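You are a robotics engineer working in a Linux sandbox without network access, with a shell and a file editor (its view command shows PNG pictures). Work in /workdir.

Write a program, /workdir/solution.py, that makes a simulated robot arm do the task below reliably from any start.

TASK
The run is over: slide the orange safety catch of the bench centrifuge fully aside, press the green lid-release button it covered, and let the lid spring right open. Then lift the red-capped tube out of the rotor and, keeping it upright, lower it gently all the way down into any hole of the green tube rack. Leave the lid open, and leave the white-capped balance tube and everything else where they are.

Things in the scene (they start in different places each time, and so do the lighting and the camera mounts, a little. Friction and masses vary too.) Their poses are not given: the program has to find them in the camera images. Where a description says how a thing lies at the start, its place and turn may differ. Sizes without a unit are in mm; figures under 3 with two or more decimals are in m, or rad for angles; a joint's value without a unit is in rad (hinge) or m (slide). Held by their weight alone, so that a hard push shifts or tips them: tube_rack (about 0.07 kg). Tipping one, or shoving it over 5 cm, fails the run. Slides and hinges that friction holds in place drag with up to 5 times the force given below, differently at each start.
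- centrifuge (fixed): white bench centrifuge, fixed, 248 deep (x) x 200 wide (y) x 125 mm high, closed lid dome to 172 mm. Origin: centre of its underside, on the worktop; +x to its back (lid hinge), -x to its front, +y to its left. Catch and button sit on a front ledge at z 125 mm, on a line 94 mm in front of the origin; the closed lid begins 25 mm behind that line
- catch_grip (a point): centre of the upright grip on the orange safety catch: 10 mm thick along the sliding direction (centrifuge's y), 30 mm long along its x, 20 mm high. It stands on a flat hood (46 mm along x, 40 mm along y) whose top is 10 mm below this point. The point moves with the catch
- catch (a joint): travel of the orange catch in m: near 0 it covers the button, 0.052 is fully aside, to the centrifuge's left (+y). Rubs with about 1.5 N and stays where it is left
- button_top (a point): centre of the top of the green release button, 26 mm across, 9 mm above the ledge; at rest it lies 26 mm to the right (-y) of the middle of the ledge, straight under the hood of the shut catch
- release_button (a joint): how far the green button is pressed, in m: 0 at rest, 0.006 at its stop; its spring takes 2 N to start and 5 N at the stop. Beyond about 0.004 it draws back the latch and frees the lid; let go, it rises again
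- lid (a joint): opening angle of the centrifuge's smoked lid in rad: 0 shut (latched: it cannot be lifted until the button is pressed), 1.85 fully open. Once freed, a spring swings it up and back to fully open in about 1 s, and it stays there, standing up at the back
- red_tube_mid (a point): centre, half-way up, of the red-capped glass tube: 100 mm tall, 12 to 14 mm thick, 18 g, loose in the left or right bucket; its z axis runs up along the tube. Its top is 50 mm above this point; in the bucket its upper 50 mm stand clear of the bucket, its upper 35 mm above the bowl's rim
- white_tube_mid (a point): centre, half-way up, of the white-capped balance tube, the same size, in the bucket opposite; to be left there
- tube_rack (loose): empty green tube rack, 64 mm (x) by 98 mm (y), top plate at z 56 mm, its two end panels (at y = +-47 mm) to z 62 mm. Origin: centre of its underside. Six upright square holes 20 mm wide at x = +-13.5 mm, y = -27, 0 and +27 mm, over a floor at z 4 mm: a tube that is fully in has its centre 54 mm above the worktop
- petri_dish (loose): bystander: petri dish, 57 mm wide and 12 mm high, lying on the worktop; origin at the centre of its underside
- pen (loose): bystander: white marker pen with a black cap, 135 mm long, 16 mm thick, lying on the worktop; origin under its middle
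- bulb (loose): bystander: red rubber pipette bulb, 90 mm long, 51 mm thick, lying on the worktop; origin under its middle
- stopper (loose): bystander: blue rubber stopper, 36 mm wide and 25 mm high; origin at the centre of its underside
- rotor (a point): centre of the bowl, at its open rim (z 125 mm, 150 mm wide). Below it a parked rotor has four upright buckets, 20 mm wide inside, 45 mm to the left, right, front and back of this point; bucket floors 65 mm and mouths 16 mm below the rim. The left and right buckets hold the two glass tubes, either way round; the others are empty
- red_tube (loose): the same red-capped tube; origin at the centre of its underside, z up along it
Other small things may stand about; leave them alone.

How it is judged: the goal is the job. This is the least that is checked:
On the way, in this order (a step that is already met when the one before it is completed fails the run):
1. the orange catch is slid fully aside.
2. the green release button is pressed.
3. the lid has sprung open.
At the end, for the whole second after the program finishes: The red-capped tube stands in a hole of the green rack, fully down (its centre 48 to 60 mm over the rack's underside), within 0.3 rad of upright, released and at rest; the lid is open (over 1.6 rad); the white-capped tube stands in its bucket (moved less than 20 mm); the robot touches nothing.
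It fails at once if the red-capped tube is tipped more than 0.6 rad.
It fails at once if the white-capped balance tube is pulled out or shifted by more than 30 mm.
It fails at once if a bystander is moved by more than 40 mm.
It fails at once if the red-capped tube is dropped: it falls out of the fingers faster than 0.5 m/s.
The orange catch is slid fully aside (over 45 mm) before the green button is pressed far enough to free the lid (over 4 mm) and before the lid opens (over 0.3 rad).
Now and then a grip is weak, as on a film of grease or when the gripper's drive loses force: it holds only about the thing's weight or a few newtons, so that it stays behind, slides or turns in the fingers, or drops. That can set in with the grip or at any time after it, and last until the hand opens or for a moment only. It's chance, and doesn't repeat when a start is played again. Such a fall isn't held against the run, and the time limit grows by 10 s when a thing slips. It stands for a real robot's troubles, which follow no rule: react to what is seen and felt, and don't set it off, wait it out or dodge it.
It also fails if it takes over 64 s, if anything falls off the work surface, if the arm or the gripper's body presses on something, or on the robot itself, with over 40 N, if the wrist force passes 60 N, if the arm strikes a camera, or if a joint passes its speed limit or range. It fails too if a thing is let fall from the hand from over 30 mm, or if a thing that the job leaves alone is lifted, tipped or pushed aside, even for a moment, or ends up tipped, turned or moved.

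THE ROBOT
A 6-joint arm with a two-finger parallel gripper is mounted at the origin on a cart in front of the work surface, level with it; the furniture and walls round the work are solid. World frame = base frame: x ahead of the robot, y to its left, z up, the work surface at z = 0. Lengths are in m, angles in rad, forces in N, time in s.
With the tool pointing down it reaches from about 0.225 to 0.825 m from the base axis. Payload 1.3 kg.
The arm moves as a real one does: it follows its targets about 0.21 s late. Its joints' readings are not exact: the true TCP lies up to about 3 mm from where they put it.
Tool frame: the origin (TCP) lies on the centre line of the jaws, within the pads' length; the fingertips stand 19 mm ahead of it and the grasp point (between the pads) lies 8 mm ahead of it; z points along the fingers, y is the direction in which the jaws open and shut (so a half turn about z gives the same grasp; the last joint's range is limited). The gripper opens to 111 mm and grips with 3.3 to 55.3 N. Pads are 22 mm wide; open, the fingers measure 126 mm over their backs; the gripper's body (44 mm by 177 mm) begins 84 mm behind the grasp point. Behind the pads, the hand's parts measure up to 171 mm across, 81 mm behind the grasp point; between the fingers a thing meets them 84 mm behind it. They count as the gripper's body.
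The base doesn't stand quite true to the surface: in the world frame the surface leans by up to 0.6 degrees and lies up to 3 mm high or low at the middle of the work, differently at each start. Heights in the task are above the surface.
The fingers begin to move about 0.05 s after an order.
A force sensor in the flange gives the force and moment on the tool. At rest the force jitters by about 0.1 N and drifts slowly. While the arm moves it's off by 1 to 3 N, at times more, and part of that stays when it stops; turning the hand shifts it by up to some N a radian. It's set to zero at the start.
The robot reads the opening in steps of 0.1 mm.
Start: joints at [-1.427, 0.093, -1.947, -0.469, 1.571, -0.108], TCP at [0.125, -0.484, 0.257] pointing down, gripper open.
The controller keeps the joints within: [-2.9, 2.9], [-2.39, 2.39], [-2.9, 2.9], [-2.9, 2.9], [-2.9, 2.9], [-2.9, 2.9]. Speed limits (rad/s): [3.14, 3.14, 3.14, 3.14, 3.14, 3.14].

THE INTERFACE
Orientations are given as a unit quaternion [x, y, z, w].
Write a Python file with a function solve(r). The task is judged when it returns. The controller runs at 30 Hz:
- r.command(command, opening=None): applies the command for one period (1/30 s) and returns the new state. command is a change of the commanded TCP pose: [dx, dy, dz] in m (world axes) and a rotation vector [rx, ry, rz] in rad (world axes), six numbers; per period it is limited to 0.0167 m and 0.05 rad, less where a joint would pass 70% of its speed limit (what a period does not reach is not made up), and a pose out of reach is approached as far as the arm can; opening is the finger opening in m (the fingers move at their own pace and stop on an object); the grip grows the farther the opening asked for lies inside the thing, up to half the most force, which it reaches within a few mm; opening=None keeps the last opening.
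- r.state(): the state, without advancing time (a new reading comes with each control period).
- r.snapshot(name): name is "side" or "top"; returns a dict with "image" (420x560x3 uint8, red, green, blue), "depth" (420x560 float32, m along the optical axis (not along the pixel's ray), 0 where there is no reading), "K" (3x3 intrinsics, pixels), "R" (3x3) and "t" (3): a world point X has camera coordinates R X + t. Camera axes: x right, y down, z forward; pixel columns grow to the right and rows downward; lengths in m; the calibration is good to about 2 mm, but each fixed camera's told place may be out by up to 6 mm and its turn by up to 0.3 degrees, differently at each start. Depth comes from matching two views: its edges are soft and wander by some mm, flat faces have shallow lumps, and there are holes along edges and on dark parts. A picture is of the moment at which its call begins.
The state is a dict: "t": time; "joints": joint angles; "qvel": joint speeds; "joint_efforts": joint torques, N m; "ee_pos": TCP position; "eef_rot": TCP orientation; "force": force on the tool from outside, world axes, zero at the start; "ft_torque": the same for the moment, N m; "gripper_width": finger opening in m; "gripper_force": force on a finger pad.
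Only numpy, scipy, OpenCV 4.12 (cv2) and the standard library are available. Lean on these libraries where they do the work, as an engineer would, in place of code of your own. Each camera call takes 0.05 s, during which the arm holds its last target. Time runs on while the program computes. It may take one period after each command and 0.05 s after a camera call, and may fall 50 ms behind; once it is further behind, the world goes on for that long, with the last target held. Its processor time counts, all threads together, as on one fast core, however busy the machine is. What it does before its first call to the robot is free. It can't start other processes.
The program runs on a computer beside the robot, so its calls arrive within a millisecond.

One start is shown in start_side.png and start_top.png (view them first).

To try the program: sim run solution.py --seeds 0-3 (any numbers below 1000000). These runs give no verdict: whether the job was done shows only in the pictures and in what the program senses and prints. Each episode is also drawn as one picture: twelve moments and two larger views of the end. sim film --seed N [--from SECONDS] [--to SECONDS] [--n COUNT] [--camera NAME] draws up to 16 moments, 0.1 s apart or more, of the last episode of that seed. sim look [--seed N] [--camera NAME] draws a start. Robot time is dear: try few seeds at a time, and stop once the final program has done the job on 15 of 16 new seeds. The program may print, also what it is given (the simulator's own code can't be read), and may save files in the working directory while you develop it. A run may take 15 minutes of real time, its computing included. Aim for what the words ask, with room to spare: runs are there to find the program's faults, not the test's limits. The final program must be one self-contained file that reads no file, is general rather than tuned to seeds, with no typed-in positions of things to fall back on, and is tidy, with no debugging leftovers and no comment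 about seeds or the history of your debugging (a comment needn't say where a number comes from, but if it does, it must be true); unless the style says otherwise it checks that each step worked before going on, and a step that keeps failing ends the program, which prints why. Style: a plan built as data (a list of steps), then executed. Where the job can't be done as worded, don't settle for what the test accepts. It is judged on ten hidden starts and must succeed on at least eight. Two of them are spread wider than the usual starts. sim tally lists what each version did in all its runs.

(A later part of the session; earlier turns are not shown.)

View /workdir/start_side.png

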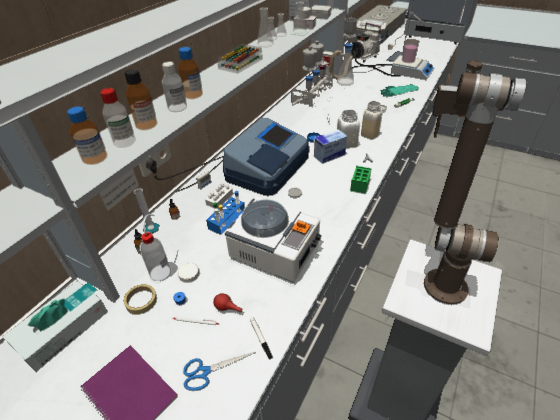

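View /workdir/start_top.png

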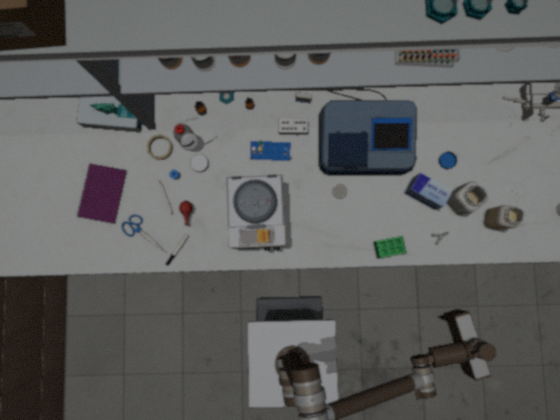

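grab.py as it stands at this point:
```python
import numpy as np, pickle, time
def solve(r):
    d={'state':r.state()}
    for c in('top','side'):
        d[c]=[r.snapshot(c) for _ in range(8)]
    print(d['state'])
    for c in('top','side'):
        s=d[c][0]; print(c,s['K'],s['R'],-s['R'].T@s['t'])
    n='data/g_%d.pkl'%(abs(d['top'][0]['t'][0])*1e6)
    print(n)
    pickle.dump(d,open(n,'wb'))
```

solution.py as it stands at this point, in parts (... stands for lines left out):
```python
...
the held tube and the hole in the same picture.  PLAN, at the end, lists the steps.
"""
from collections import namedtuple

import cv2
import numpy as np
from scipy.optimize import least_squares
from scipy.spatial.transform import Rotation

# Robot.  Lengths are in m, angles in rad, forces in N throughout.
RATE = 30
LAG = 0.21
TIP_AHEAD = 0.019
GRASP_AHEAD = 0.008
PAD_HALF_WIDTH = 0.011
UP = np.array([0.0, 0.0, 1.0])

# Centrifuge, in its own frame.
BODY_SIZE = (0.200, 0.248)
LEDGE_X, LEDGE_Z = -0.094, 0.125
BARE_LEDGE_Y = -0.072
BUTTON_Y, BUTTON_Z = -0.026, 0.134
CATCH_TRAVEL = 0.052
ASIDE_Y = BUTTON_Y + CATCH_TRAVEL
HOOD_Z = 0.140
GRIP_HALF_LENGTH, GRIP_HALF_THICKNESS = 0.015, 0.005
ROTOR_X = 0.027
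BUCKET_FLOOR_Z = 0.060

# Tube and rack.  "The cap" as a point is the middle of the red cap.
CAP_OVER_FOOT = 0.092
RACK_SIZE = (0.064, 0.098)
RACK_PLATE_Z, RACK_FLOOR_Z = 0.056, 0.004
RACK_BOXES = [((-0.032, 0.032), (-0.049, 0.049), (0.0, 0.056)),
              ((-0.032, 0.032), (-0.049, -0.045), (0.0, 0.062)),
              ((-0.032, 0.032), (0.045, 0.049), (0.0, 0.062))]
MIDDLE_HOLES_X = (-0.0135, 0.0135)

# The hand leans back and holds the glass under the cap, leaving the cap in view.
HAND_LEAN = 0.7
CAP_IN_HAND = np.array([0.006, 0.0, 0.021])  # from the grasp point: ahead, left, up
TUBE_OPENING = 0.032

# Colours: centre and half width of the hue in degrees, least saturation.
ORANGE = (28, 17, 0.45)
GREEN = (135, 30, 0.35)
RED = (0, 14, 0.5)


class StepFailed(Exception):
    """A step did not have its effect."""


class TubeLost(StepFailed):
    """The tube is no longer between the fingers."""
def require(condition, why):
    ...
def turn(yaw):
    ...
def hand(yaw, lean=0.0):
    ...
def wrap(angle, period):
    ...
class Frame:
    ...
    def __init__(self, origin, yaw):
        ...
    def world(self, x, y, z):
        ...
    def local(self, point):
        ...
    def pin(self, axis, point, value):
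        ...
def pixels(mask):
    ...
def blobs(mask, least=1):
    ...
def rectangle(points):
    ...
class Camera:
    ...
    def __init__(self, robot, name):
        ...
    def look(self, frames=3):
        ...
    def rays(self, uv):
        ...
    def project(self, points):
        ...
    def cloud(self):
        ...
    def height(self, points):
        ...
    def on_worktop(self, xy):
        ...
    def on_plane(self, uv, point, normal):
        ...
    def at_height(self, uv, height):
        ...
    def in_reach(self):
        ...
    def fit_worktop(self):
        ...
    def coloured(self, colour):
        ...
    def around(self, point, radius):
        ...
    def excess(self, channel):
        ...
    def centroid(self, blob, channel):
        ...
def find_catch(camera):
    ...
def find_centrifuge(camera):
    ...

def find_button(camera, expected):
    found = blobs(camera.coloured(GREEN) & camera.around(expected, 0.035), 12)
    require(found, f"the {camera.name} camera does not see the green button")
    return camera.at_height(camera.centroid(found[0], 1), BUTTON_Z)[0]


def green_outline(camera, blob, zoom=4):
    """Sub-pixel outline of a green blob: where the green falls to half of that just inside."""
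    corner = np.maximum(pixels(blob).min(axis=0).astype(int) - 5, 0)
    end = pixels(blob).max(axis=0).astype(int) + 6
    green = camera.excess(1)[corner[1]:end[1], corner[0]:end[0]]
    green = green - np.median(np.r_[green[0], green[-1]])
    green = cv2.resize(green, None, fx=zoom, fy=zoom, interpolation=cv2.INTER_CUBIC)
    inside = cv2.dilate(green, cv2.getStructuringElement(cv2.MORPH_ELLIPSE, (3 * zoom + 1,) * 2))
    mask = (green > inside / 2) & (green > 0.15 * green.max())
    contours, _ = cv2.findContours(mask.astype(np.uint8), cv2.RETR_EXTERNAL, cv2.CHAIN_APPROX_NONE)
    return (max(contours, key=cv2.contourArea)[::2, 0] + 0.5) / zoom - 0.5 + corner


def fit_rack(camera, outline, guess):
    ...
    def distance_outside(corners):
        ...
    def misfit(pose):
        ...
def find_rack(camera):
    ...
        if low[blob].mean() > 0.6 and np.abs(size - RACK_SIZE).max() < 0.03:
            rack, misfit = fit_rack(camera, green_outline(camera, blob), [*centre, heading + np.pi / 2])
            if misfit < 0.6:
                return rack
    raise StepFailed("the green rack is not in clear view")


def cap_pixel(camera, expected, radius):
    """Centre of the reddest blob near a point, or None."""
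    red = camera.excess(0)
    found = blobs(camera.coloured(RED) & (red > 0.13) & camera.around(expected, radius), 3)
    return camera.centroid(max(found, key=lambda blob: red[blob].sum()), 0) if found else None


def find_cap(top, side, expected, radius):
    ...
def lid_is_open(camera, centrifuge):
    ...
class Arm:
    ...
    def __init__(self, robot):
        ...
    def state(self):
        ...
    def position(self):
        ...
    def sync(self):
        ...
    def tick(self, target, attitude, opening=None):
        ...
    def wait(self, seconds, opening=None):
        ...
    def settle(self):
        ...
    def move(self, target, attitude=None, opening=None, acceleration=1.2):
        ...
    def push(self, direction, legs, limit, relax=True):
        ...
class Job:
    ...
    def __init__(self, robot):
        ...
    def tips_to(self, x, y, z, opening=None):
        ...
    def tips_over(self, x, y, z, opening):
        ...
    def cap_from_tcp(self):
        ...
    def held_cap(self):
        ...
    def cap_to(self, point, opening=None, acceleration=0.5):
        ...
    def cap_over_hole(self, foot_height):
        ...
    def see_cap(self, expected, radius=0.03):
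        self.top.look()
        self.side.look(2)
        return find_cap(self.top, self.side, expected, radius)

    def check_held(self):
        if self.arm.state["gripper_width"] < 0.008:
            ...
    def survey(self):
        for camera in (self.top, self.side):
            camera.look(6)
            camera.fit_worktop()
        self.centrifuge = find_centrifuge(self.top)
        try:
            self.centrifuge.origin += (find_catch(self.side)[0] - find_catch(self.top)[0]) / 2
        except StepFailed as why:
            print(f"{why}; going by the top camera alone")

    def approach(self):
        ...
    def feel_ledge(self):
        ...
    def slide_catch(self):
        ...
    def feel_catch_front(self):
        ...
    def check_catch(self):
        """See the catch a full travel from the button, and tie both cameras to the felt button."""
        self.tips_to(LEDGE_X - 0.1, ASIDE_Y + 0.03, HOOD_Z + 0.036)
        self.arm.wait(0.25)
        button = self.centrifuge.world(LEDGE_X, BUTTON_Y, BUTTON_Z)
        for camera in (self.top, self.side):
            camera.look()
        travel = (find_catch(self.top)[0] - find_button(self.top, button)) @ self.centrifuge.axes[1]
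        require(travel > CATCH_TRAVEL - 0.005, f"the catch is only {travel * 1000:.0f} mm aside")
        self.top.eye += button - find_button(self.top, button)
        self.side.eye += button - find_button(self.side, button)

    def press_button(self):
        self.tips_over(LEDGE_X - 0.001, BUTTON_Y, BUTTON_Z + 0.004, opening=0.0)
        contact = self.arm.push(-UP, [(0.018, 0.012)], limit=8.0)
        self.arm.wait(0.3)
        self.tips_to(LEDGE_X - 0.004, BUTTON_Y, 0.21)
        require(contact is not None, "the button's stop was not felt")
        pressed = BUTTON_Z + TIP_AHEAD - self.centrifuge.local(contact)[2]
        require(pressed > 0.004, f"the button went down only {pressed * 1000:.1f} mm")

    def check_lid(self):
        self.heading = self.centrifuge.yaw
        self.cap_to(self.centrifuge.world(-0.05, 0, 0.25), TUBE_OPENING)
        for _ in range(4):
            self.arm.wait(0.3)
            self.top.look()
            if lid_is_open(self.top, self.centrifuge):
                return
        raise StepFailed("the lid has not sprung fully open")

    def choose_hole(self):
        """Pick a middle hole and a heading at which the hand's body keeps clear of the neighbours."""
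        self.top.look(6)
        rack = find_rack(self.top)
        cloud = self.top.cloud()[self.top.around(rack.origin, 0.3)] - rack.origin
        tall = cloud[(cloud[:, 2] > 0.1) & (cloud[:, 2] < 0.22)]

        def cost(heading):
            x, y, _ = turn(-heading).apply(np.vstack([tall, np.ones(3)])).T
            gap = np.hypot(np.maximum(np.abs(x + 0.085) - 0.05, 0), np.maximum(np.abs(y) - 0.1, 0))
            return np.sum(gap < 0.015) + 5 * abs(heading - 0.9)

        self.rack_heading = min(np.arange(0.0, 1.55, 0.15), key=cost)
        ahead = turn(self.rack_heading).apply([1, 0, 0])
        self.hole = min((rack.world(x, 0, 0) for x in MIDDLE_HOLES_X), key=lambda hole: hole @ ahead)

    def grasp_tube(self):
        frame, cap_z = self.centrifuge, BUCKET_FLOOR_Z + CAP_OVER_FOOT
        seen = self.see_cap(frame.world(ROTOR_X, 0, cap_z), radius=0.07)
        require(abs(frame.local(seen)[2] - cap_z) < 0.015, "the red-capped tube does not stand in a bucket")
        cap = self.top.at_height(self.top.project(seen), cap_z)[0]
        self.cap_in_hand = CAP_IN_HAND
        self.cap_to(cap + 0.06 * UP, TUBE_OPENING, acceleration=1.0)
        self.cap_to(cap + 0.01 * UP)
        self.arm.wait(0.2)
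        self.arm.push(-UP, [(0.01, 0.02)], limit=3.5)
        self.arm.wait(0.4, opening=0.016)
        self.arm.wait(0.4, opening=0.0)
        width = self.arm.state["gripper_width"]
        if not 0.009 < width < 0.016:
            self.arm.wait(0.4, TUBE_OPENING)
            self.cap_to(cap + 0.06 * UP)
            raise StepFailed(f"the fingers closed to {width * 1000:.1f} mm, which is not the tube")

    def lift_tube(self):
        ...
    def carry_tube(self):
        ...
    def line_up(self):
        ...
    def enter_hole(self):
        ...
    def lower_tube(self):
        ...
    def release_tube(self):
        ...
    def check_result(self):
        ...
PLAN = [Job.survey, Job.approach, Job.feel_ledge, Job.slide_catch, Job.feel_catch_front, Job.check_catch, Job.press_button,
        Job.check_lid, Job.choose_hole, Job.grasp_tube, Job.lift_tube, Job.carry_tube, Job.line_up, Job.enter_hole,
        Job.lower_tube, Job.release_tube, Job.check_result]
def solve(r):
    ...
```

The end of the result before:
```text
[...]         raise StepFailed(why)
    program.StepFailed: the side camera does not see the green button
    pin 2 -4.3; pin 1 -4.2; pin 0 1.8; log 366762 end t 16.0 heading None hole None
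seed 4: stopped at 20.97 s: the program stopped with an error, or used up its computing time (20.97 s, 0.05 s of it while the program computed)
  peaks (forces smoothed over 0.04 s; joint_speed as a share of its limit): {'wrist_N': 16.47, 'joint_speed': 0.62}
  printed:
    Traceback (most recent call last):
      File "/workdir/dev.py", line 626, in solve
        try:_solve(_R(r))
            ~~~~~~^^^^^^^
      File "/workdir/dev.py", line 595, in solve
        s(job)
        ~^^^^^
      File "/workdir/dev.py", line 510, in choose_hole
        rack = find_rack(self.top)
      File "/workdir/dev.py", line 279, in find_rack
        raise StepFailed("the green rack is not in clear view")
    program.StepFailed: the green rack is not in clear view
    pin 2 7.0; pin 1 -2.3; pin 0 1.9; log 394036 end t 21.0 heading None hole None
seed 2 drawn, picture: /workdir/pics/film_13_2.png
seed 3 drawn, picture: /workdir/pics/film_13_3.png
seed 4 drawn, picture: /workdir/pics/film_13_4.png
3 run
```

```bash
cd /workdir; cat > off.py <<'E'
import pickle,glob,sys
from solution import *
np.set_printoptions(precision=2,suppress=True,linewidth=200)
def cam(v):
    class R: 
        def snapshot(s,n): return dict(K=v['K'],R=v['R'],t=-v['R']@v['eye'],image=v['rgb'],depth=np.nan_to_num(np.float32(v['depth'])))
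    c=Camera(R(),v['name']);c.look(1);c.normal=v['normal'];c.altitude=v['altitude'];return c
def gcam(d,n):
    it=iter(d[n]*3)
    class R:
        def snapshot(s,_): return next(it)
    c=Camera(R(),n);c.look(8);c.fit_worktop();return c
def load(k): return pickle.load(open(f'data/r_{k}.pkl','rb'))
def holefit(c,rack):
    # independent estimate from the depth dips of the holes
    m=c.around(rack.world(0,0,.056),.06)&np.isfinite(c.depth);P=rack.local(c.at_height(pixels(m),.056));h=c.height(c.cloud()[m])
    k=(abs(P[:,0])<.027)&(abs(P[:,1])<.0405);P=P[k];h=h[k]-h[k].mean();w=2*np.pi/.027
    return np.angle((h*np.exp(1j*w*P[:,0])).sum())/w*1e3,np.angle((-h*np.exp(1j*w*P[:,1])).sum())/w*1e3
E
cat > t1.py <<'E'
from off import *
for f in sorted(glob.glob('data/g_*')):
    d=pickle.load(open(f,'rb'));c=gcam(d,'top')
    for b in blobs(c.coloured(GREEN),200):
        ce,sz,hd=rectangle(c.at_height(pixels(b),.028))
        if abs(ce[1])<.5 and ce[0]<.8:
            r,m=fit_rack(c,green_outline(c,b),[*ce,hd+np.pi/2]);print(f,b.sum(),sz*1e3,r.origin*1e3,round(r.yaw,3),round(m,2),np.array(holefit(c,r)))
V,L=load(394036)
ims=[V[-1]['rgb'],load(365325)[0][-1]['rgb']]
cv2.imwrite('a.png',np.hstack(ims)[...,::-1])
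cf=Frame(*V[-1]['cf'])
for n,p,s in L:
    if n=='press_button' and cf.local(s['ee_pos'])[2]<.158: print(cf.local(s['ee_pos'])*1e3-[0,0,19],s['force'],round(s['gripper_force'],1))
E
python3 t1.py
```

View /workdir/a.png

```text
data/g_34815.pkl 446 [59.66 99.3 ] [ 399.28 -211.45   -3.08] 2.96 0.7 [-0.64 -1.5 ]
data/g_35399.pkl 482 [66.18 99.  ] [ 523.87 -241.42   -3.32] 2.787 0.64 [-0.65 -0.88]
data/g_36941.pkl 461 [ 64.66 101.33] [ 577.64 -312.23   -6.98] 3.061 0.86 [ 2.66 -1.14]
data/g_38097.pkl 463 [61.16 99.47] [ 413.32 -251.11    0.26] 3.57 0.84 [ 1.38 -4.47]
data/g_39940.pkl 462 [63.65 97.65] [ 557.32 -147.88    8.83] 2.884 0.76 [ 1.92 -2.09]
data/g_46774.pkl 447 [ 59.01 105.92] [ 535.67 -332.03   -4.45] 3.606 0.6 [-0.84 -4.01]
[-94.25 -25.73 138.92] [ 4.07 -0.62 -0.2 ] 0.0
[-94.33 -25.7  138.75] [ 4.15 -0.22  0.23] 0.0
[-94.38 -25.7  138.55] [4.01 0.16 0.19] 0.0
[-94.45 -25.69 138.27] [ 3.19 -0.36  0.32] 0.0
[-94.54 -25.67 137.95] [ 3.78 -0.49  0.1 ] 0.0
[-94.61 -25.66 137.59] [ 3.5  -0.47  0.1 ] 0.0
[-94.67 -25.66 137.21] [ 4.37 -1.07  0.33] 0.0
[-94.71 -25.65 136.82] [ 4.66 -1.18 -0.22] 0.0
[-94.75 -25.64 136.42] [ 4.27 -0.29  0.36] 0.0
[-94.78 -25.64 136.02] [ 3.9  -0.18  0.46] 0.0
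[-94.81 -25.64 135.61] [4.3  0.15 0.19] 0.0
[-94.83 -25.63 135.2 ] [4.73 0.12 0.45] 0.0
[-94.84 -25.62 134.8 ] [ 4.88 -0.71 -0.05] 0.0
[-94.85 -25.63 134.39] [ 5.02 -0.03 -0.12] 0.0
[-94.86 -25.62 133.99] [ 5.05 -0.26  0.2 ] 0.3
[-94.82 -25.63 133.84] [ 3.23 -0.04  2.53] 1.2
[-94.82 -25.62 133.57] [ 3.05 -0.23  2.45] 1.2
[-94.84 -25.6  133.12] [3.09 0.24 2.43] 1.3
[-94.84 -25.59 132.79] [ 2.88 -0.37  3.06] 1.4
[-94.84 -25.58 132.41] [ 2.75 -0.48  3.18] 1.5
[-94.84 -25.58 131.99] [ 3.09 -0.59  3.21] 1.6
[-94.84 -25.58 131.58] [ 2.54 -0.46  3.66] 1.7
[-94.84 -25.58 131.18] [ 2.41 -1.2   3.55] 1.8
[-94.85 -25.58 130.77] [ 2.12 -1.01  3.6 ] 1.9
[-94.85 -25.58 130.36] [ 2.21 -0.96  4.19] 2.0
[-94.85 -25.58 129.94] [ 1.44 -0.74  4.33] 1.9
[-94.85 -25.58 129.49] [ 1.44 -1.    4.25] 2.1
[-94.85 -25.58 129.08] [ 1.7  -1.28  4.34] 2.2
[-94.85 -25.58 128.68] [ 1.39 -1.15  4.66] 2.3
[-94.85 -25.58 128.26] [ 1.44 -1.41  4.69] 2.4
[-94.85 -25.59 127.86] [ 0.78 -1.54  5.86] 3.4
[-94.83 -25.59 127.85] [-1.72 -2.53  8.47] 3.8
[-94.81 -25.58 127.78] [-4.19 -2.85 12.16] 6.0
[-94.81 -25.57 127.74] [-4.99 -3.14 14.  ] 7.1
[-94.81 -25.57 127.74] [-4.99 -3.08 14.02] 6.9
[-94.81 -25.57 127.75] [-5.41 -3.48 13.89] 6.8
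[-94.81 -25.57 127.75] [-4.91 -3.57 13.62] 6.8
[-94.81 -25.57 127.75] [-5.22 -3.37 13.6 ] 6.8
[-94.81 -25.57 127.75] [-4.8  -3.23 13.28] 6.8
[-94.81 -25.57 127.75] [-5.07 -3.34 13.74] 6.9
[-94.81 -25.57 127.75] [-4.39 -3.5  13.33] 6.8
[-94.82 -25.57 127.75] [-4.06 -3.29 13.45] 6.7
[-94.82 -25.57 127.75] [-4.14 -3.34 13.7 ] 6.8
[-94.82 -25.57 127.75] [-4.36 -3.09 13.58] 6.8
[-94.82 -25.57 127.75] [-3.55 -3.13 13.17] 6.7
[-94.82 -25.57 127.75] [-3.43 -3.44 13.39] 6.7
[-94.84 -25.57 127.75] [-1.93 -3.16 12.87] 6.5
[-94.91 -25.59 127.86] [ 3.7  -1.93  7.13] 3.6
[-94.96 -25.63 128.2 ] [ 7.33 -0.58  2.72] 2.2
[-94.98 -25.63 129.7 ] [ 7.35 -0.37  2.47] 1.7
[-95.49 -25.48 132.08] [5.99 0.3  1.08] 1.1
[-96.82 -25.41 134.54] [ 5.35  0.59 -0.85] 0.0
[-98.95 -25.63 136.89] [ 3.98 -0.86 -1.17] 0.0
```

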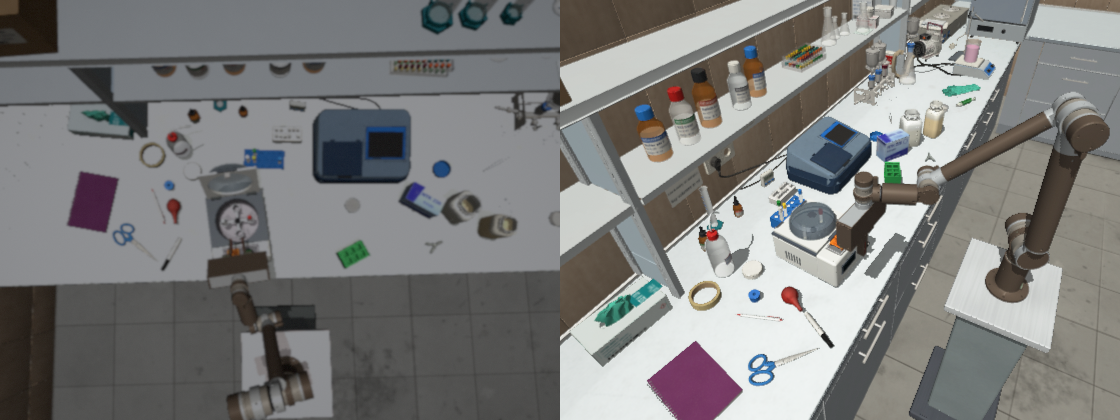

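```bash
cd /workdir; cat > t2.py <<'E'
from off import *
T=[]
for f in sorted(glob.glob('data/g_*')):
    d=pickle.load(open(f,'rb'));c=gcam(d,'top')
    for b in blobs(c.coloured(GREEN),200):
        ce,sz,hd=rectangle(c.at_height(pixels(b),.028))
        if abs(ce[1])<.5 and ce[0]<.8:
            o=green_outline(c,b);r,m=fit_rack(c,o,[*ce,hd+np.pi/2]);print(r.origin*1e3,round(r.yaw,3),round(m,2),np.array(holefit(c,r)))
            u,v=(pixels(b).mean(0)-20).astype(int);Z=12;row=[]
            hh=cv2.applyColorMap(np.uint8(np.clip(np.nan_to_num(c.height(c.cloud()))/.07*255,0,255)),cv2.COLORMAP_TURBO)
            for src in(np.uint8(np.clip(c.rgb[...,::-1]*400,0,255)),hh):
                im=cv2.resize(src[v:v+40,u:u+40],None,fx=Z,fy=Z,interpolation=cv2.INTER_NEAREST)
                P=lambda q:np.int32((q-[u,v]+.5)*Z)
                for q in P(o):cv2.circle(im,tuple(map(int,q)),1,(0,0,255),-1)
                for z in(0,.056):cv2.polylines(im,[P(c.project(np.array([r.world(x*.032,y*.049,z) for x,y in((1,1),(1,-1),(-1,-1),(-1,1))])))],True,(255,0,0))
                for x in(-.0135,.0135):
                    for y in(-.027,0,.027):cv2.circle(im,tuple(map(int,P(c.project(r.world(x,y,.056))))),3,(255,255,255),-1)
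                row.append(im)
            T.append(np.hstack(row))
cv2.imwrite('a.png',np.vstack([np.hstack(T[i:i+2]) for i in(0,2,4)]))
E
python3 t2.py
```

View /workdir/a.png

```text
[ 399.28 -211.45   -3.08] 2.96 0.7 [-0.64 -1.5 ]
[ 523.87 -241.42   -3.32] 2.787 0.64 [-0.65 -0.88]
[ 577.64 -312.23   -6.98] 3.061 0.86 [ 2.66 -1.14]
[ 413.32 -251.11    0.26] 3.57 0.84 [ 1.38 -4.47]
[ 557.32 -147.88    8.83] 2.884 0.76 [ 1.92 -2.09]
[ 535.67 -332.03   -4.45] 3.606 0.6 [-0.84 -4.01]
```

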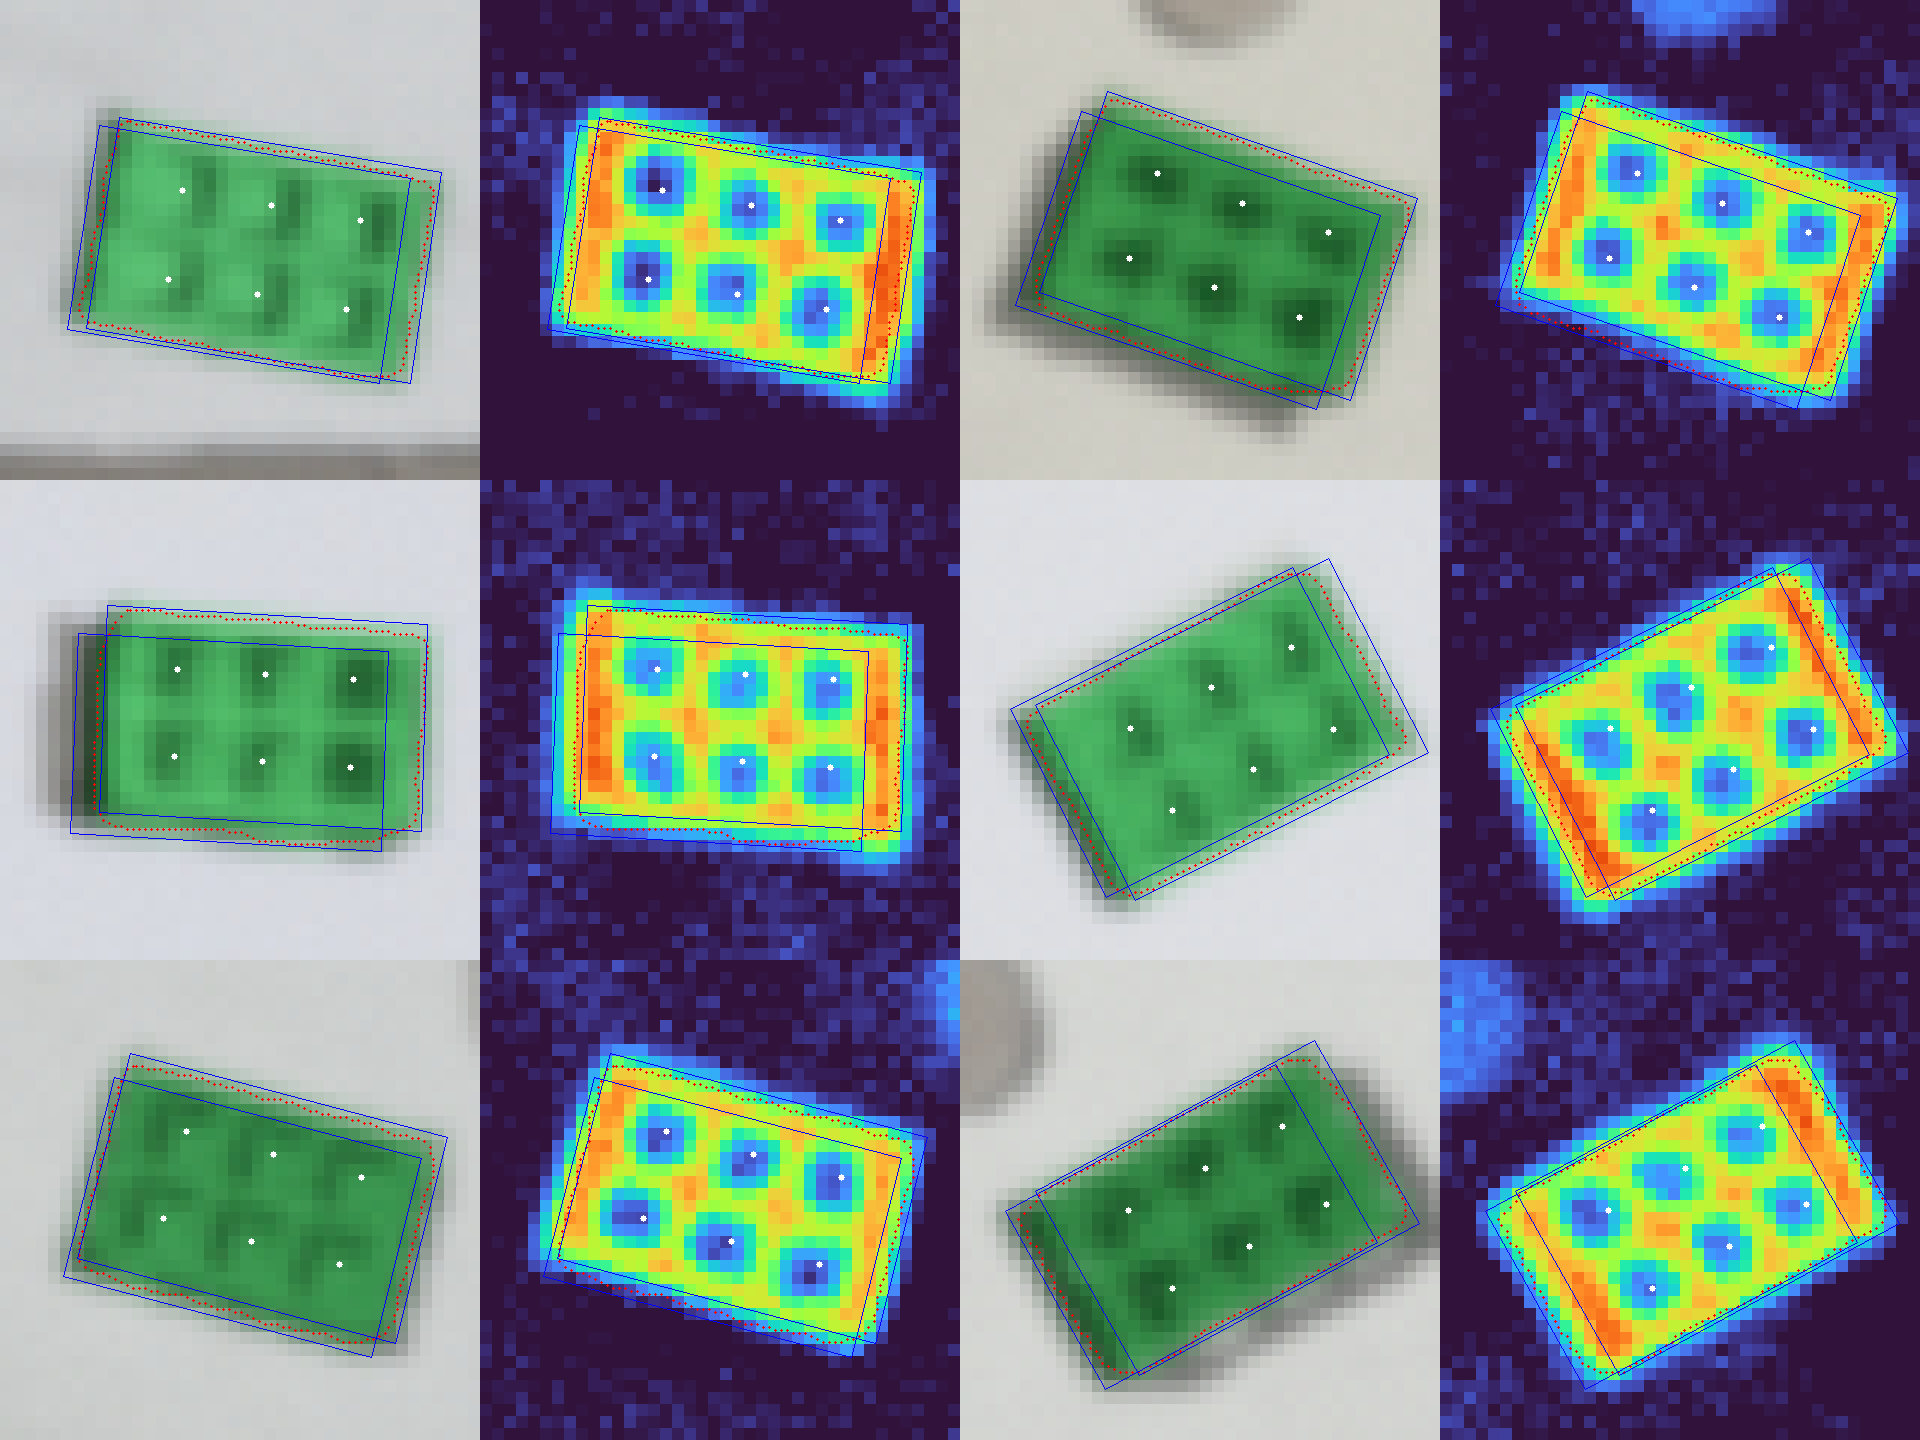

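```bash
cd /workdir; sed -i '/print(/d;/s=d\[c\]\[0\]/d' grab.py; cat > grab.py <<'E'
import pickle
def solve(r):
    d={'top':[r.snapshot('top') for _ in range(8)],'side':[r.snapshot('side') for _ in range(4)]}
    n='data/g_%d.pkl'%(abs(d['top'][0]['t'][0])*1e6);print(n)
    pickle.dump(d,open(n,'wb'))
E
sim run grab.py --seeds 6-17 | grep data/ | tr -d '\n'; cat > t3.py <<'E'
from off import *
from scipy.ndimage import map_coordinates,gaussian_filter
def edges(c,r,img,z=.056):
    out=[]
    s=np.arange(-.012,.012,.0002)
    g=np.stack(np.meshgrid(np.arange(-.026,.026,.002),np.arange(-.043,.043,.002),[z]),-1).reshape(-1,3)
    samp=lambda P:map_coordinates(img,np.moveaxis(c.project(r.origin+P@r.axes)[...,::-1],-1,0),order=1)
    top=np.percentile(samp(g),70)
    for ax,half,oth,zz in((0,.031,.035,.056),(1,.049,.02,.061)):
        for sg in(1,-1):
            P=np.zeros((len(s),21,3));P[...,ax]=sg*(half+s)[:,None];P[...,1-ax]=np.linspace(-oth,oth,21);P[...,2]=zz
            p=samp(P).mean(1);th=(top+p[-1])/2;i=np.nonzero(p>th)[0];out.append(sg*(half+s[i[-1]]) if len(i) else np.nan)
    return np.array(out)*1e3
def model(c,uv,pose,zm=.028,w=.0305,sg=.0028):
    r=Frame(c.on_worktop(pose),pose[2]);H=0
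    from scipy.special import ndtr
    def L(z): return r.local(c.at_height(uv,z))[:,:2].T
    band=lambda v,a,b:ndtr((v-a)/sg)-ndtr((v-b)/sg)
    x,y=L(.056);xm,ym=L(zm);dx,dy=(xm-x).mean(),(ym-y).mean()
    def holes(dx,dy): return sum(band(x,a-.01+max(0,-dx),a+.01-max(0,dx)) for a in(-.0135,.0135))*sum(band(y,a-.01+max(0,-dy),a+.01-max(0,dy)) for a in(-.027,0,.027))
    def out(dx,dy): return band(x,-w-max(0,dx),w+max(0,-dx))*band(y,-.049-max(0,dy),.049+max(0,-dy))
    x2,y2=L(.06)
    return (.056-zm)*(out(dx*.1,dy*.5)-holes(dx*.1,dy*.1))+zm*out(dx*1.1,dy*1.5)-(zm-.004)*holes(dx*1.1,dy*1.1)+.006*band(x2,-.032,.032)*band(abs(y2),.045,.049)
ims=[];R=[]
for f in sorted(glob.glob('data/g_*')):
    d=pickle.load(open(f,'rb'));c=gcam(d,'top');cf=find_centrifuge(c);ims.append(np.uint8(c.rgb[100:300,130:460]*255))
    find_catch(gcam(d,'side'))
    for b in blobs(c.coloured(GREEN),200):
        ce,sz,hd=rectangle(c.at_height(pixels(b),.056))
        if abs(ce[1])<.5 and ce[0]<.8:
            m=c.around(np.r_[ce,.05],.07)&np.isfinite(c.depth);uv=pixels(m);h=c.height(c.cloud()[m])
            ft=least_squares(lambda p:model(c,uv,p[:3],*p[3:6])+p[6]-h,[*ce,wrap(hd+np.pi/2,np.pi),.028,.0305,.0028,0],x_scale=[.001,.001,.02,.01,.001,.001,.001],loss='soft_l1',f_scale=.004)
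            r=Frame(c.on_worktop(ft.x),ft.x[2]);e=edges(c,r,c.excess(1));e2=edges(c,r,c.rgb[...,1]**2.2-(c.rgb[...,0]**2.2+c.rgb[...,2]**2.2)/2)
            print(f[7:12],(cf.origin[:2]*1e3).round(),round(cf.yaw,2),(ft.x[:2]*1e3).round(),round(r.yaw,2),ft.x[3:]*1e3,'rms%.1f'%(ft.fun.std()*1e3),'view',r.local(c.eye)[:2]/1.6,'rect',r.local(np.r_[ce,0])[:2]*1e3,e);R.append(np.r_[e,e2,r.local(np.r_[ce,0])[:2]*1e3])
print(np.nanmean(R,0),np.nanstd(R,0))
cv2.imwrite('a.png',np.vstack([np.hstack(ims[i:i+6]) for i in(0,6,12)])[...,::-1])
E
python3 t3.py
```

View /workdir/a.png

```text
    data/g_5504.pkl    data/g_13258.pkl    data/g_33986.pkl    data/g_39805.pkl    data/g_25454.pkl    data/g_25322.pkl    data/g_9890.pkl    data/g_48318.pkl    data/g_47387.pkl    data/g_41454.pkl    data/g_30200.pkl    data/g_44439.pkl13258 [532.  74.] -0.02 [ 440. -168.] 0.52 [15.97 30.4   4.11 -0.2 ] rms5.7 view [0.03 0.13] rect [0.26 1.5 ] [ 31.2 -31.2  49.8 -47.6]
25322 [534. 208.] 0.1 [ 404. -433.] 0.19 [38.89 32.11  4.48 -0.88] rms4.7 view [0.02 0.29] rect [-0.22  3.54] [ 30.8 -30.6  53.8 -47.8]
25454 [551. -11.] -0.34 [ 475. -235.] -0.4 [30.85 30.9   4.51  0.15] rms4.1 view [-0.11  0.13] rect [-2.2   2.89] [ 31.  -34.   52.  -46.4]
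30200 [540.  -7.] 0.13 [ 539. -244.] 0.14 [13.79 31.48  4.38 -0.86] rms4.0 view [-0.09  0.19] rect [-2.24  2.35] [ 30.4 -33.4  51.6 -47. ]
33986 [559. 225.] 0.07 [ 434. -310.] -0.23 [41.86 31.65  4.53  0.29] rms5.0 view [-0.09  0.2 ] rect [-4.08  0.32] [ 28.4 -35.6  50.  -48.8]
34815 [524.  95.] -0.15 [ 400. -212.] -0.23 [22.45 31.06  4.17 -1.34] rms97.9 view [-0.05  0.14] rect [-1.47  2.86] [ 29.8 -32.4  51.4 -46.2]
35399 [559. 117.] -0.27 [ 525. -242.] -0.37 [40.98 30.53  4.21 -0.13] rms3.0 view [-0.14  0.13] rect [-5.82  2.94] [ 29.4 -37.6  51.4 -47. ]
36941 [496. 196.] -0.01 [ 576. -312.] -0.12 [11.99 31.28  4.35  0.04] rms3.5 view [-0.16  0.19] rect [-2.71  2.25] [ 31.2 -35.2  51.2 -47.2]
38097 [515. 159.] 0.11 [ 411. -249.] 0.46 [20.82 31.28  4.06  0.06] rms2.8 view [0.07 0.16] rect [2.47 1.91] [ 33.6 -29.   51.  -46.8]
39805 [560. 114.] 0.41 [ 459. -313.] -0.17 [36.38 30.67  4.28  0.15] rms3.9 view [-0.09  0.2 ] rect [-2.19  2.78] [ 31.  -34.   51.6 -47. ]
39940 [570. 139.] 0.0 [ 557. -146.] -0.29 [48.57 30.75  4.22 -0.6 ] rms3.1 view [-0.14  0.08] rect [-2.77 -1.1 ] [ 30.  -34.6  47.8 -48.8]
41454 [568. 131.] 0.04 [ 406. -295.] -0.13 [15.88 31.27  3.92 -1.36] rms16.8 view [-0.05  0.18] rect [-1.58  1.69] [ 30.4 -32.4  49.8 -47.8]
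44439 [538.  92.] 0.03 [ 556. -253.] 0.08 [29.85 32.63  4.4   0.3 ] rms3.5 view [-0.1   0.18] rect [-4.01  0.85] [ 30.  -36.   50.  -49.2]
46774 [591. 161.] -0.1 [ 535. -330.] 0.48 [37.57 31.48  4.55 -0.26] rms3.8 view [0.   0.24] rect [-1.68  3.03] [ 29.6 -31.4  54.  -48.4]
47387 [504.  18.] 0.29 [ 526. -338.] -0.3 [21.07 30.03  4.06  0.58] rms3.4 view [-0.17  0.19] rect [-3.33  3.06] [ 31.4 -37.   51.4 -47.6]
48318 [584.  65.] -0.19 [ 530. -196.] 0.01 [45.17 31.23  4.37  0.79] rms4.0 view [-0.09  0.13] rect [-3.31  1.69] [ 30.  -34.8  50.2 -47.8]
5504. [536.  42.] 0.16 [ 407. -168.] -0.44 [ 7.41 30.99  4.22 -0.35] rms73.8 view [-0.06  0.09] rect [-2.82 -1.41] [ 30.6 -33.4  46.6 -49.2]
9890. [514.  91.] -0.06 [ 549. -232.] -0.05 [13.67 31.26  4.19 -0.24] rms4.6 view [-0.13  0.16] rect [-1.87  1.58] [ 31.4 -33.6  50.2 -48. ]
[ 30.57 -33.68  50.77 -47.7   32.19 -34.14  48.73 -48.74  -2.2    1.82] [1.07 2.19 1.73 0.88 0.98 1.82 1.05 0.85 1.77 1.36]
```

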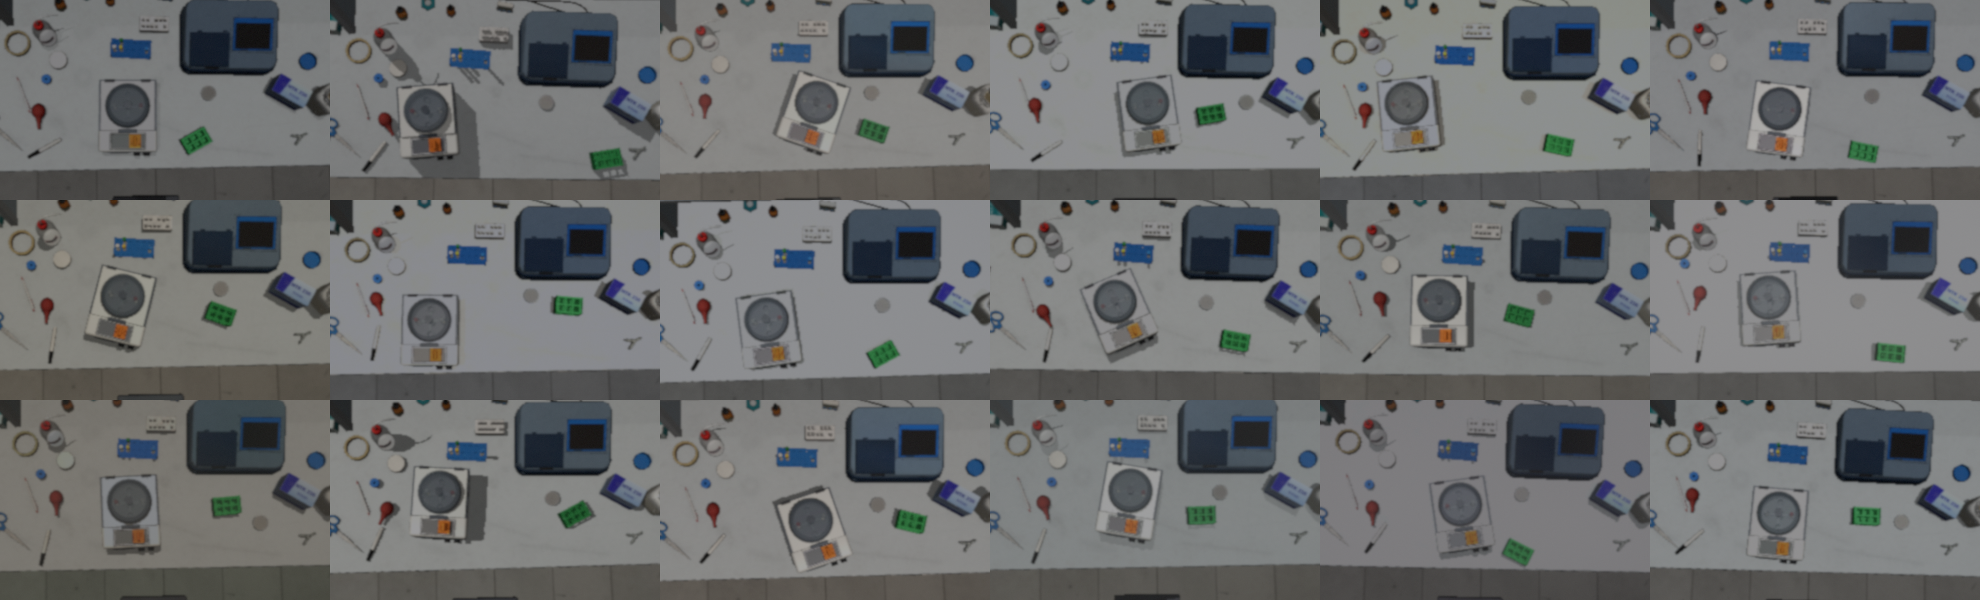

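```bash
cd /workdir; python3 - <<'E'
import re
s=open('solution.py').read()
a=s.index('def green_outline');b=s.index('def cap_pixel')
s=s[:a]+'''def rack_relief(x, y, slant):
    """Heights that a camera with soft depth edges reads on the rack.

    The rays cross the level of the top plate at (x, y) of the rack's frame and
    drift sideways by `slant` for each unit that they descend.
    """
    def band(v, low, high):
        return ndtr((v - low) / DEPTH_BLUR) - ndtr((v - high) / DEPTH_BLUR)

    def within(v, middle, half, drift):
        return band(v, middle - half + max(0, -drift), middle + half - max(0, drift))

    def stopped(descent):
        """Share of the rays that hit the rack before they have descended so far."""
        dx, dy = slant * descent
        outline = within(x, 0, RACK_SIZE[0] / 2 + abs(dx), dx) * within(y, 0, RACK_SIZE[1] / 2 + abs(dy), dy)
        columns = sum(within(x, middle, HOLE_WIDTH / 2, dx) for middle in HOLES_X)
        rows = sum(within(y, middle, HOLE_WIDTH / 2, dy) for middle in HOLES_Y)
        return outline - columns * rows

    return RACK_PLATE_Z * (stopped(0.005) + stopped(RACK_PLATE_Z / 2 + 0.005)) / 2


def fit_rack(camera, centre, yaw):
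    """Refine a rough pose on the depth picture; returns it and the typical height misfit."""
    near = camera.around(camera.on_worktop(centre) + RACK_PLATE_Z * UP, 0.065) & np.isfinite(camera.depth)
    points = camera.at_height(pixels(near), RACK_PLATE_Z)
    heights = np.clip(camera.height(camera.cloud()[near]), -0.003, 0.07)

    def misfit(pose):
        rack = Frame(camera.on_worktop(pose), pose[2])
        x, y, _ = rack.local(points).T
        eye = rack.local(camera.eye)
        return rack_relief(x, y, -eye[:2] / eye[2]) - heights

    fit = least_squares(misfit, [*centre, yaw], x_scale=[0.001, 0.001, 0.02],
                        loss="soft_l1", f_scale=0.004, max_nfev=25)
    return Frame(camera.on_worktop(fit.x), fit.x[2]), np.abs(fit.fun).mean()


def find_rack(camera):
    low = camera.in_reach() & (np.abs(camera.height(camera.cloud()) - 0.03) < 0.045)
    for blob in blobs(camera.coloured(GREEN), 200):
        centre, size, heading = rectangle(camera.at_height(pixels(blob), 0.7 * RACK_PLATE_Z))
        if low[blob].mean() > 0.6 and np.abs(size - RACK_SIZE).max() < 0.03:
            rack, misfit = fit_rack(camera, centre, heading + np.pi / 2)
            if misfit < 0.007:
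                return rack
    raise StepFailed("the green rack is not in clear view")


'''+s[b:]
s=s.replace("from scipy.spatial.transform import Rotation\n","from scipy.spatial.transform import Rotation\nfrom scipy.special import ndtr\n")
a=s.index('RACK_BOXES = ');b=s.index('\n# The hand leans')
s=s[:a]+"HOLES_X, HOLES_Y, HOLE_WIDTH = (-0.0135, 0.0135), (-0.027, 0.0, 0.027), 0.020\n"+s[b:]
s=s.replace("MIDDLE_HOLES_X","HOLES_X").replace("RED = (0, 14, 0.5)\n","RED = (0, 14, 0.5)\nDEPTH_BLUR = 0.0042\n")
s=s.replace("BARE_LEDGE_Y = -0.072","BARE_LEDGE_Y = -0.086")
s=s.replace('''        for camera in (self.top, self.side):
            camera.look()
''','''        self.top.look()
''').replace("        self.side.eye += button - find_button(self.side, button)\n","").replace("tie both cameras","tie the top camera")
s=s.replace('''        seen = self.see_cap(frame.world(ROTOR_X, 0, cap_z), radius=0.07)
        require(abs(frame.local(seen)[2] - cap_z) < 0.015, "the red-capped tube does not stand in a bucket")
        cap = self.top.at_height(self.top.project(seen), cap_z)[0]
''','''        self.top.look()
        self.side.look()
        cap = self.top.at_height(cap_pixel(self.top, frame.world(ROTOR_X, 0, cap_z), 0.07), cap_z)[0]
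        self.side.eye += cap - self.side.at_height(cap_pixel(self.side, cap, 0.04), cap_z)[0]
        print('cap',frame.local(cap)*1e3)
''')
s=s.replace('''        require(pressed > 0.004''','''        print('pressed',pressed)
        require(pressed > 0.004''')
open('solution.py','w').write(s)
E
cat > t4.py <<'E'
from off import *
import time
src=open('t3.py').read();exec(src[src.index('from scipy.nd'):src.index('def model')])
R=[]
for f in sorted(glob.glob('data/g_*')):
    c=gcam(pickle.load(open(f,'rb')),'top');t=time.time();r=find_rack(c);t=time.time()-t
    r,m=fit_rack(c,r.origin[:2],wrap(r.yaw,np.pi));e=edges(c,r,c.excess(1));vx=r.local(c.eye)[0]
    print(r.origin*1e3,round(r.yaw,2),round(m*1e3,1),round(t,3),e);R.append([e[0] if vx<0 else -e[1],-e[3]])
print(np.mean(R,0),np.std(R,0))
E
python3 t4.py && cat solution.py tail.py > dev.py && sim run dev.py --seeds 2-4 --film
```

```text
[ 440.6  -167.68    3.92] 0.52 4.9 0.038 [ 31.  -31.4  49.6 -47.8]
[ 404.18 -432.74    1.34] 0.19 3.5 0.029 [ 30.8 -30.6  53.8 -47.8]
[ 474.61 -234.56   -2.91] -0.39 3.7 0.035 [ 31.  -34.   51.8 -46.6]
[ 538.94 -243.43    2.95] 0.14 3.7 0.027 [ 30.2 -33.4  51.2 -47.2]
[ 434.13 -310.19    5.31] -0.22 4.1 0.031 [ 28.  -35.8  50.4 -48.4]
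[ 399.96 -211.54   -3.08] -0.22 3.7 0.028 [ 29.6 -32.6  51.4 -46.4]
[ 525.43 -242.4    -3.33] -0.37 3.2 0.033 [ 28.8 -38.   51.6 -46.8]
[ 576.74 -311.93   -6.98] -0.12 3.6 0.03 [ 30.8 -35.6  51.  -47.4]
[ 410.7  -248.53    0.28] 0.47 2.8 0.03 [ 33.8 -28.8  50.8 -47. ]
[ 459.62 -313.28    1.04] -0.16 3.6 0.026 [ 30.8 -34.2  51.6 -47. ]
[ 557.47 -146.09    8.84] -0.29 3.7 0.033 [ 29.6 -35.   48.2 -48.4]
[ 405.9 -294.7   -7.9] -0.13 3.5 0.03 [ 30.2 -32.6  49.6 -48. ]
[ 556.23 -253.04   -3.37] 0.08 3.4 0.035 [ 30.  -36.2  50.  -49.4]
[ 535.5  -329.67   -4.43] 0.48 3.1 0.03 [ 29.6 -31.4  54.2 -48.4]
[ 526.42 -338.31    5.68] -0.31 4.1 0.033 [ 31.2 -37.2  51.4 -47.8]
[ 530.37 -195.92    1.47] 0.01 3.3 0.031 [ 29.4 -35.2  50.6 -47.4]
[ 406.9  -168.21   10.56] -0.45 3.4 0.039 [ 30.4 -33.6  46.6 -49.4]
[ 549.6  -232.38   -3.84] -0.05 4.4 0.028 [ 31.  -34.   50.6 -47.6]
[30.18 47.71] [0.95 0.83]
seed 2: ran (42.02 s, 0.05 s of it while the program computed)
  peaks (forces smoothed over 0.04 s; joint_speed as a share of its limit): {'wrist_N': 20.65, 'joint_speed': 0.55}
  printed:
    pin 2 0.4; pin 1 -11.5; pin 0 -5.3; pressed 0.005780635335808387
    cap [ 27.5 -43.2 152.2]
    31.2 line_up cap-exp [-0.  -2.4 -3.4] cap-held [-2.6 -2.  -3.5] vs seat [-0.  -2.4 68.6] side [-0.6 -0.1] w 11.8 F 27.6
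    34.6 enter_hole cap-exp [ 0.  -0.4 -0.6] cap-held [-0.3 -0.3 -0.4] vs seat [ 0.2  0.7 36.6] side [-0.6 -0.1] w 11.8 F 27.6
    38.4 lower_tube cap-exp [ 0.2 -0.1 -0.1] cap-held [ 0.1 -0.2 -0.1] vs seat [ 0.4  1.1 -2.9] side [-0.6 -0.1] w 11.8 F 27.6
    40.7 check_result cap-exp [ 0.3  0.4 -2.8] cap-held [ -0.4  -0.6 -70.8] vs seat [ 0.3  0.4 -2.8] side [-1.  -0.1] w 32.0 F 0.0
    log 365325 end t 40.7 heading 0.8999999999999999 hole [ 517.5 -338.9   -5.1]
    held: width 11.8..11.8 force 27.6..27.6 q [1.42, 0.71, 2.3, 1.99, 2.25, 1.86]
seed 3: ran (41.72 s, 0.08 s of it while the program computed)
  peaks (forces smoothed over 0.04 s; joint_speed as a share of its limit): {'wrist_N': 14.88, 'joint_speed': 0.6}
  printed:
    pin 2 -4.3; pin 1 -4.2; pin 0 1.7; pressed 0.005851656065480881
    cap [ 25.9 -45.1 152.9]
    31.0 line_up cap-exp [ 1.9 -1.6 -0.7] cap-held [-0.1 -2.5 -0.8] vs seat [ 1.9 -1.6 71.3] side [0.5 0.1] w 11.6 F 27.6
    34.1 enter_hole cap-exp [-0.3  0.2  0.3] cap-held [-0.1  0.4  0.5] vs seat [-0.3  0.2 37.6] side [0.4 0. ] w 11.6 F 27.6
    38.0 lower_tube cap-exp [-0.4  0.3  0.3] cap-held [-0.1  0.2  0.4] vs seat [ 0.4  0.2 -2. ] side [0.4 0.1] w 11.6 F 27.6
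    40.3 check_result cap-exp [-0.2 -0.4 -1.2] cap-held [ -0.4  -0.1 -69.4] vs seat [-0.2 -0.4 -1.2] side [-0.1 -0. ] w 32.0 F 0.0
    log 366762 end t 40.3 heading 0.8999999999999999 hole [ 387.6 -203.2   -4.6]
    held: width 11.6..11.6 force 27.6..27.7 q [1.42, 0.68, 2.51, 2.19, 2.25, 1.92]
seed 4: stopped at 39.57 s: the program stopped with an error, or used up its computing time (39.57 s)
  peaks (forces smoothed over 0.04 s; joint_speed as a share of its limit): {'wrist_N': 19.07, 'joint_speed': 0.62}
  printed:
    Traceback (most recent call last):
      File "/workdir/dev.py", line 635, in solve
        try:_solve(_R(r))
            ~~~~~~^^^^^^^
      File "/workdir/dev.py", line 604, in solve
        s(job)
        ~^^^^^
      File "/workdir/dev.py", line 592, in check_result
        require(abs(off[2]) < 0.007 and np.hypot(*off[:2]) < 0.018, "the tube does not stand in its hole")
        ~~~~~~~^^^^^^^^^^^^^^^^^^^^^^^^^^^^^^^^^^^^^^^^^^^^^^^^^^^^^^^^^^^^^^^^^^^^^^^^^^^^^^^^^^^^^^^^^^^
      File "/workdir/dev.py", line 63, in require
        raise StepFailed(why)
    program.StepFailed: the tube does not stand in its hole
    pin 2 7.1; pin 1 -2.2; pin 0 1.9; pressed 0.006262047746714211
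    cap [ 26.2 -45.1 151. ]
    31.0 line_up cap-exp [-0.9  0.7  3.3] cap-held [-0.2  0.7  3.3] vs seat [-0.9  0.7 75.3] side [0. 0.] w 11.8 F 27.6
    34.1 enter_hole cap-exp [-0.1  0.2  0.3] cap-held [0.2 0.2 0.4] vs seat [-0.   0.9 37.5] side [0.2 0. ] w 11.8 F 27.6
    37.3 lower_tube cap-exp [-0.4  0.1 -1. ] cap-held [-0.7 -0.1 -1. ] vs seat [0.8 0.4 1.9] side [-0. -0.] w 11.8 F 27.6
    39.6 check_result cap-exp [-0.6  4.5  8.6] cap-held [  2.6   2.9 -64.8] vs seat [-0.6  4.5  8.6] side [-0.8 -0.1] w 32.0 F 0.0
    log 394036 end t 39.6 heading 0.8999999999999999 hole [ 404.4 -256.7    3.7]
    held: width 11.6..11.8 force 27.6..27.6 q [1.43, 0.67, 2.5, 2.15, 2.26, 1.96]
seed 2 drawn, picture: /workdir/pics/film_28_2.png
seed 3 drawn, picture: /workdir/pics/film_28_3.png
seed 4 drawn, picture: /workdir/pics/film_28_4.png
3 run
```

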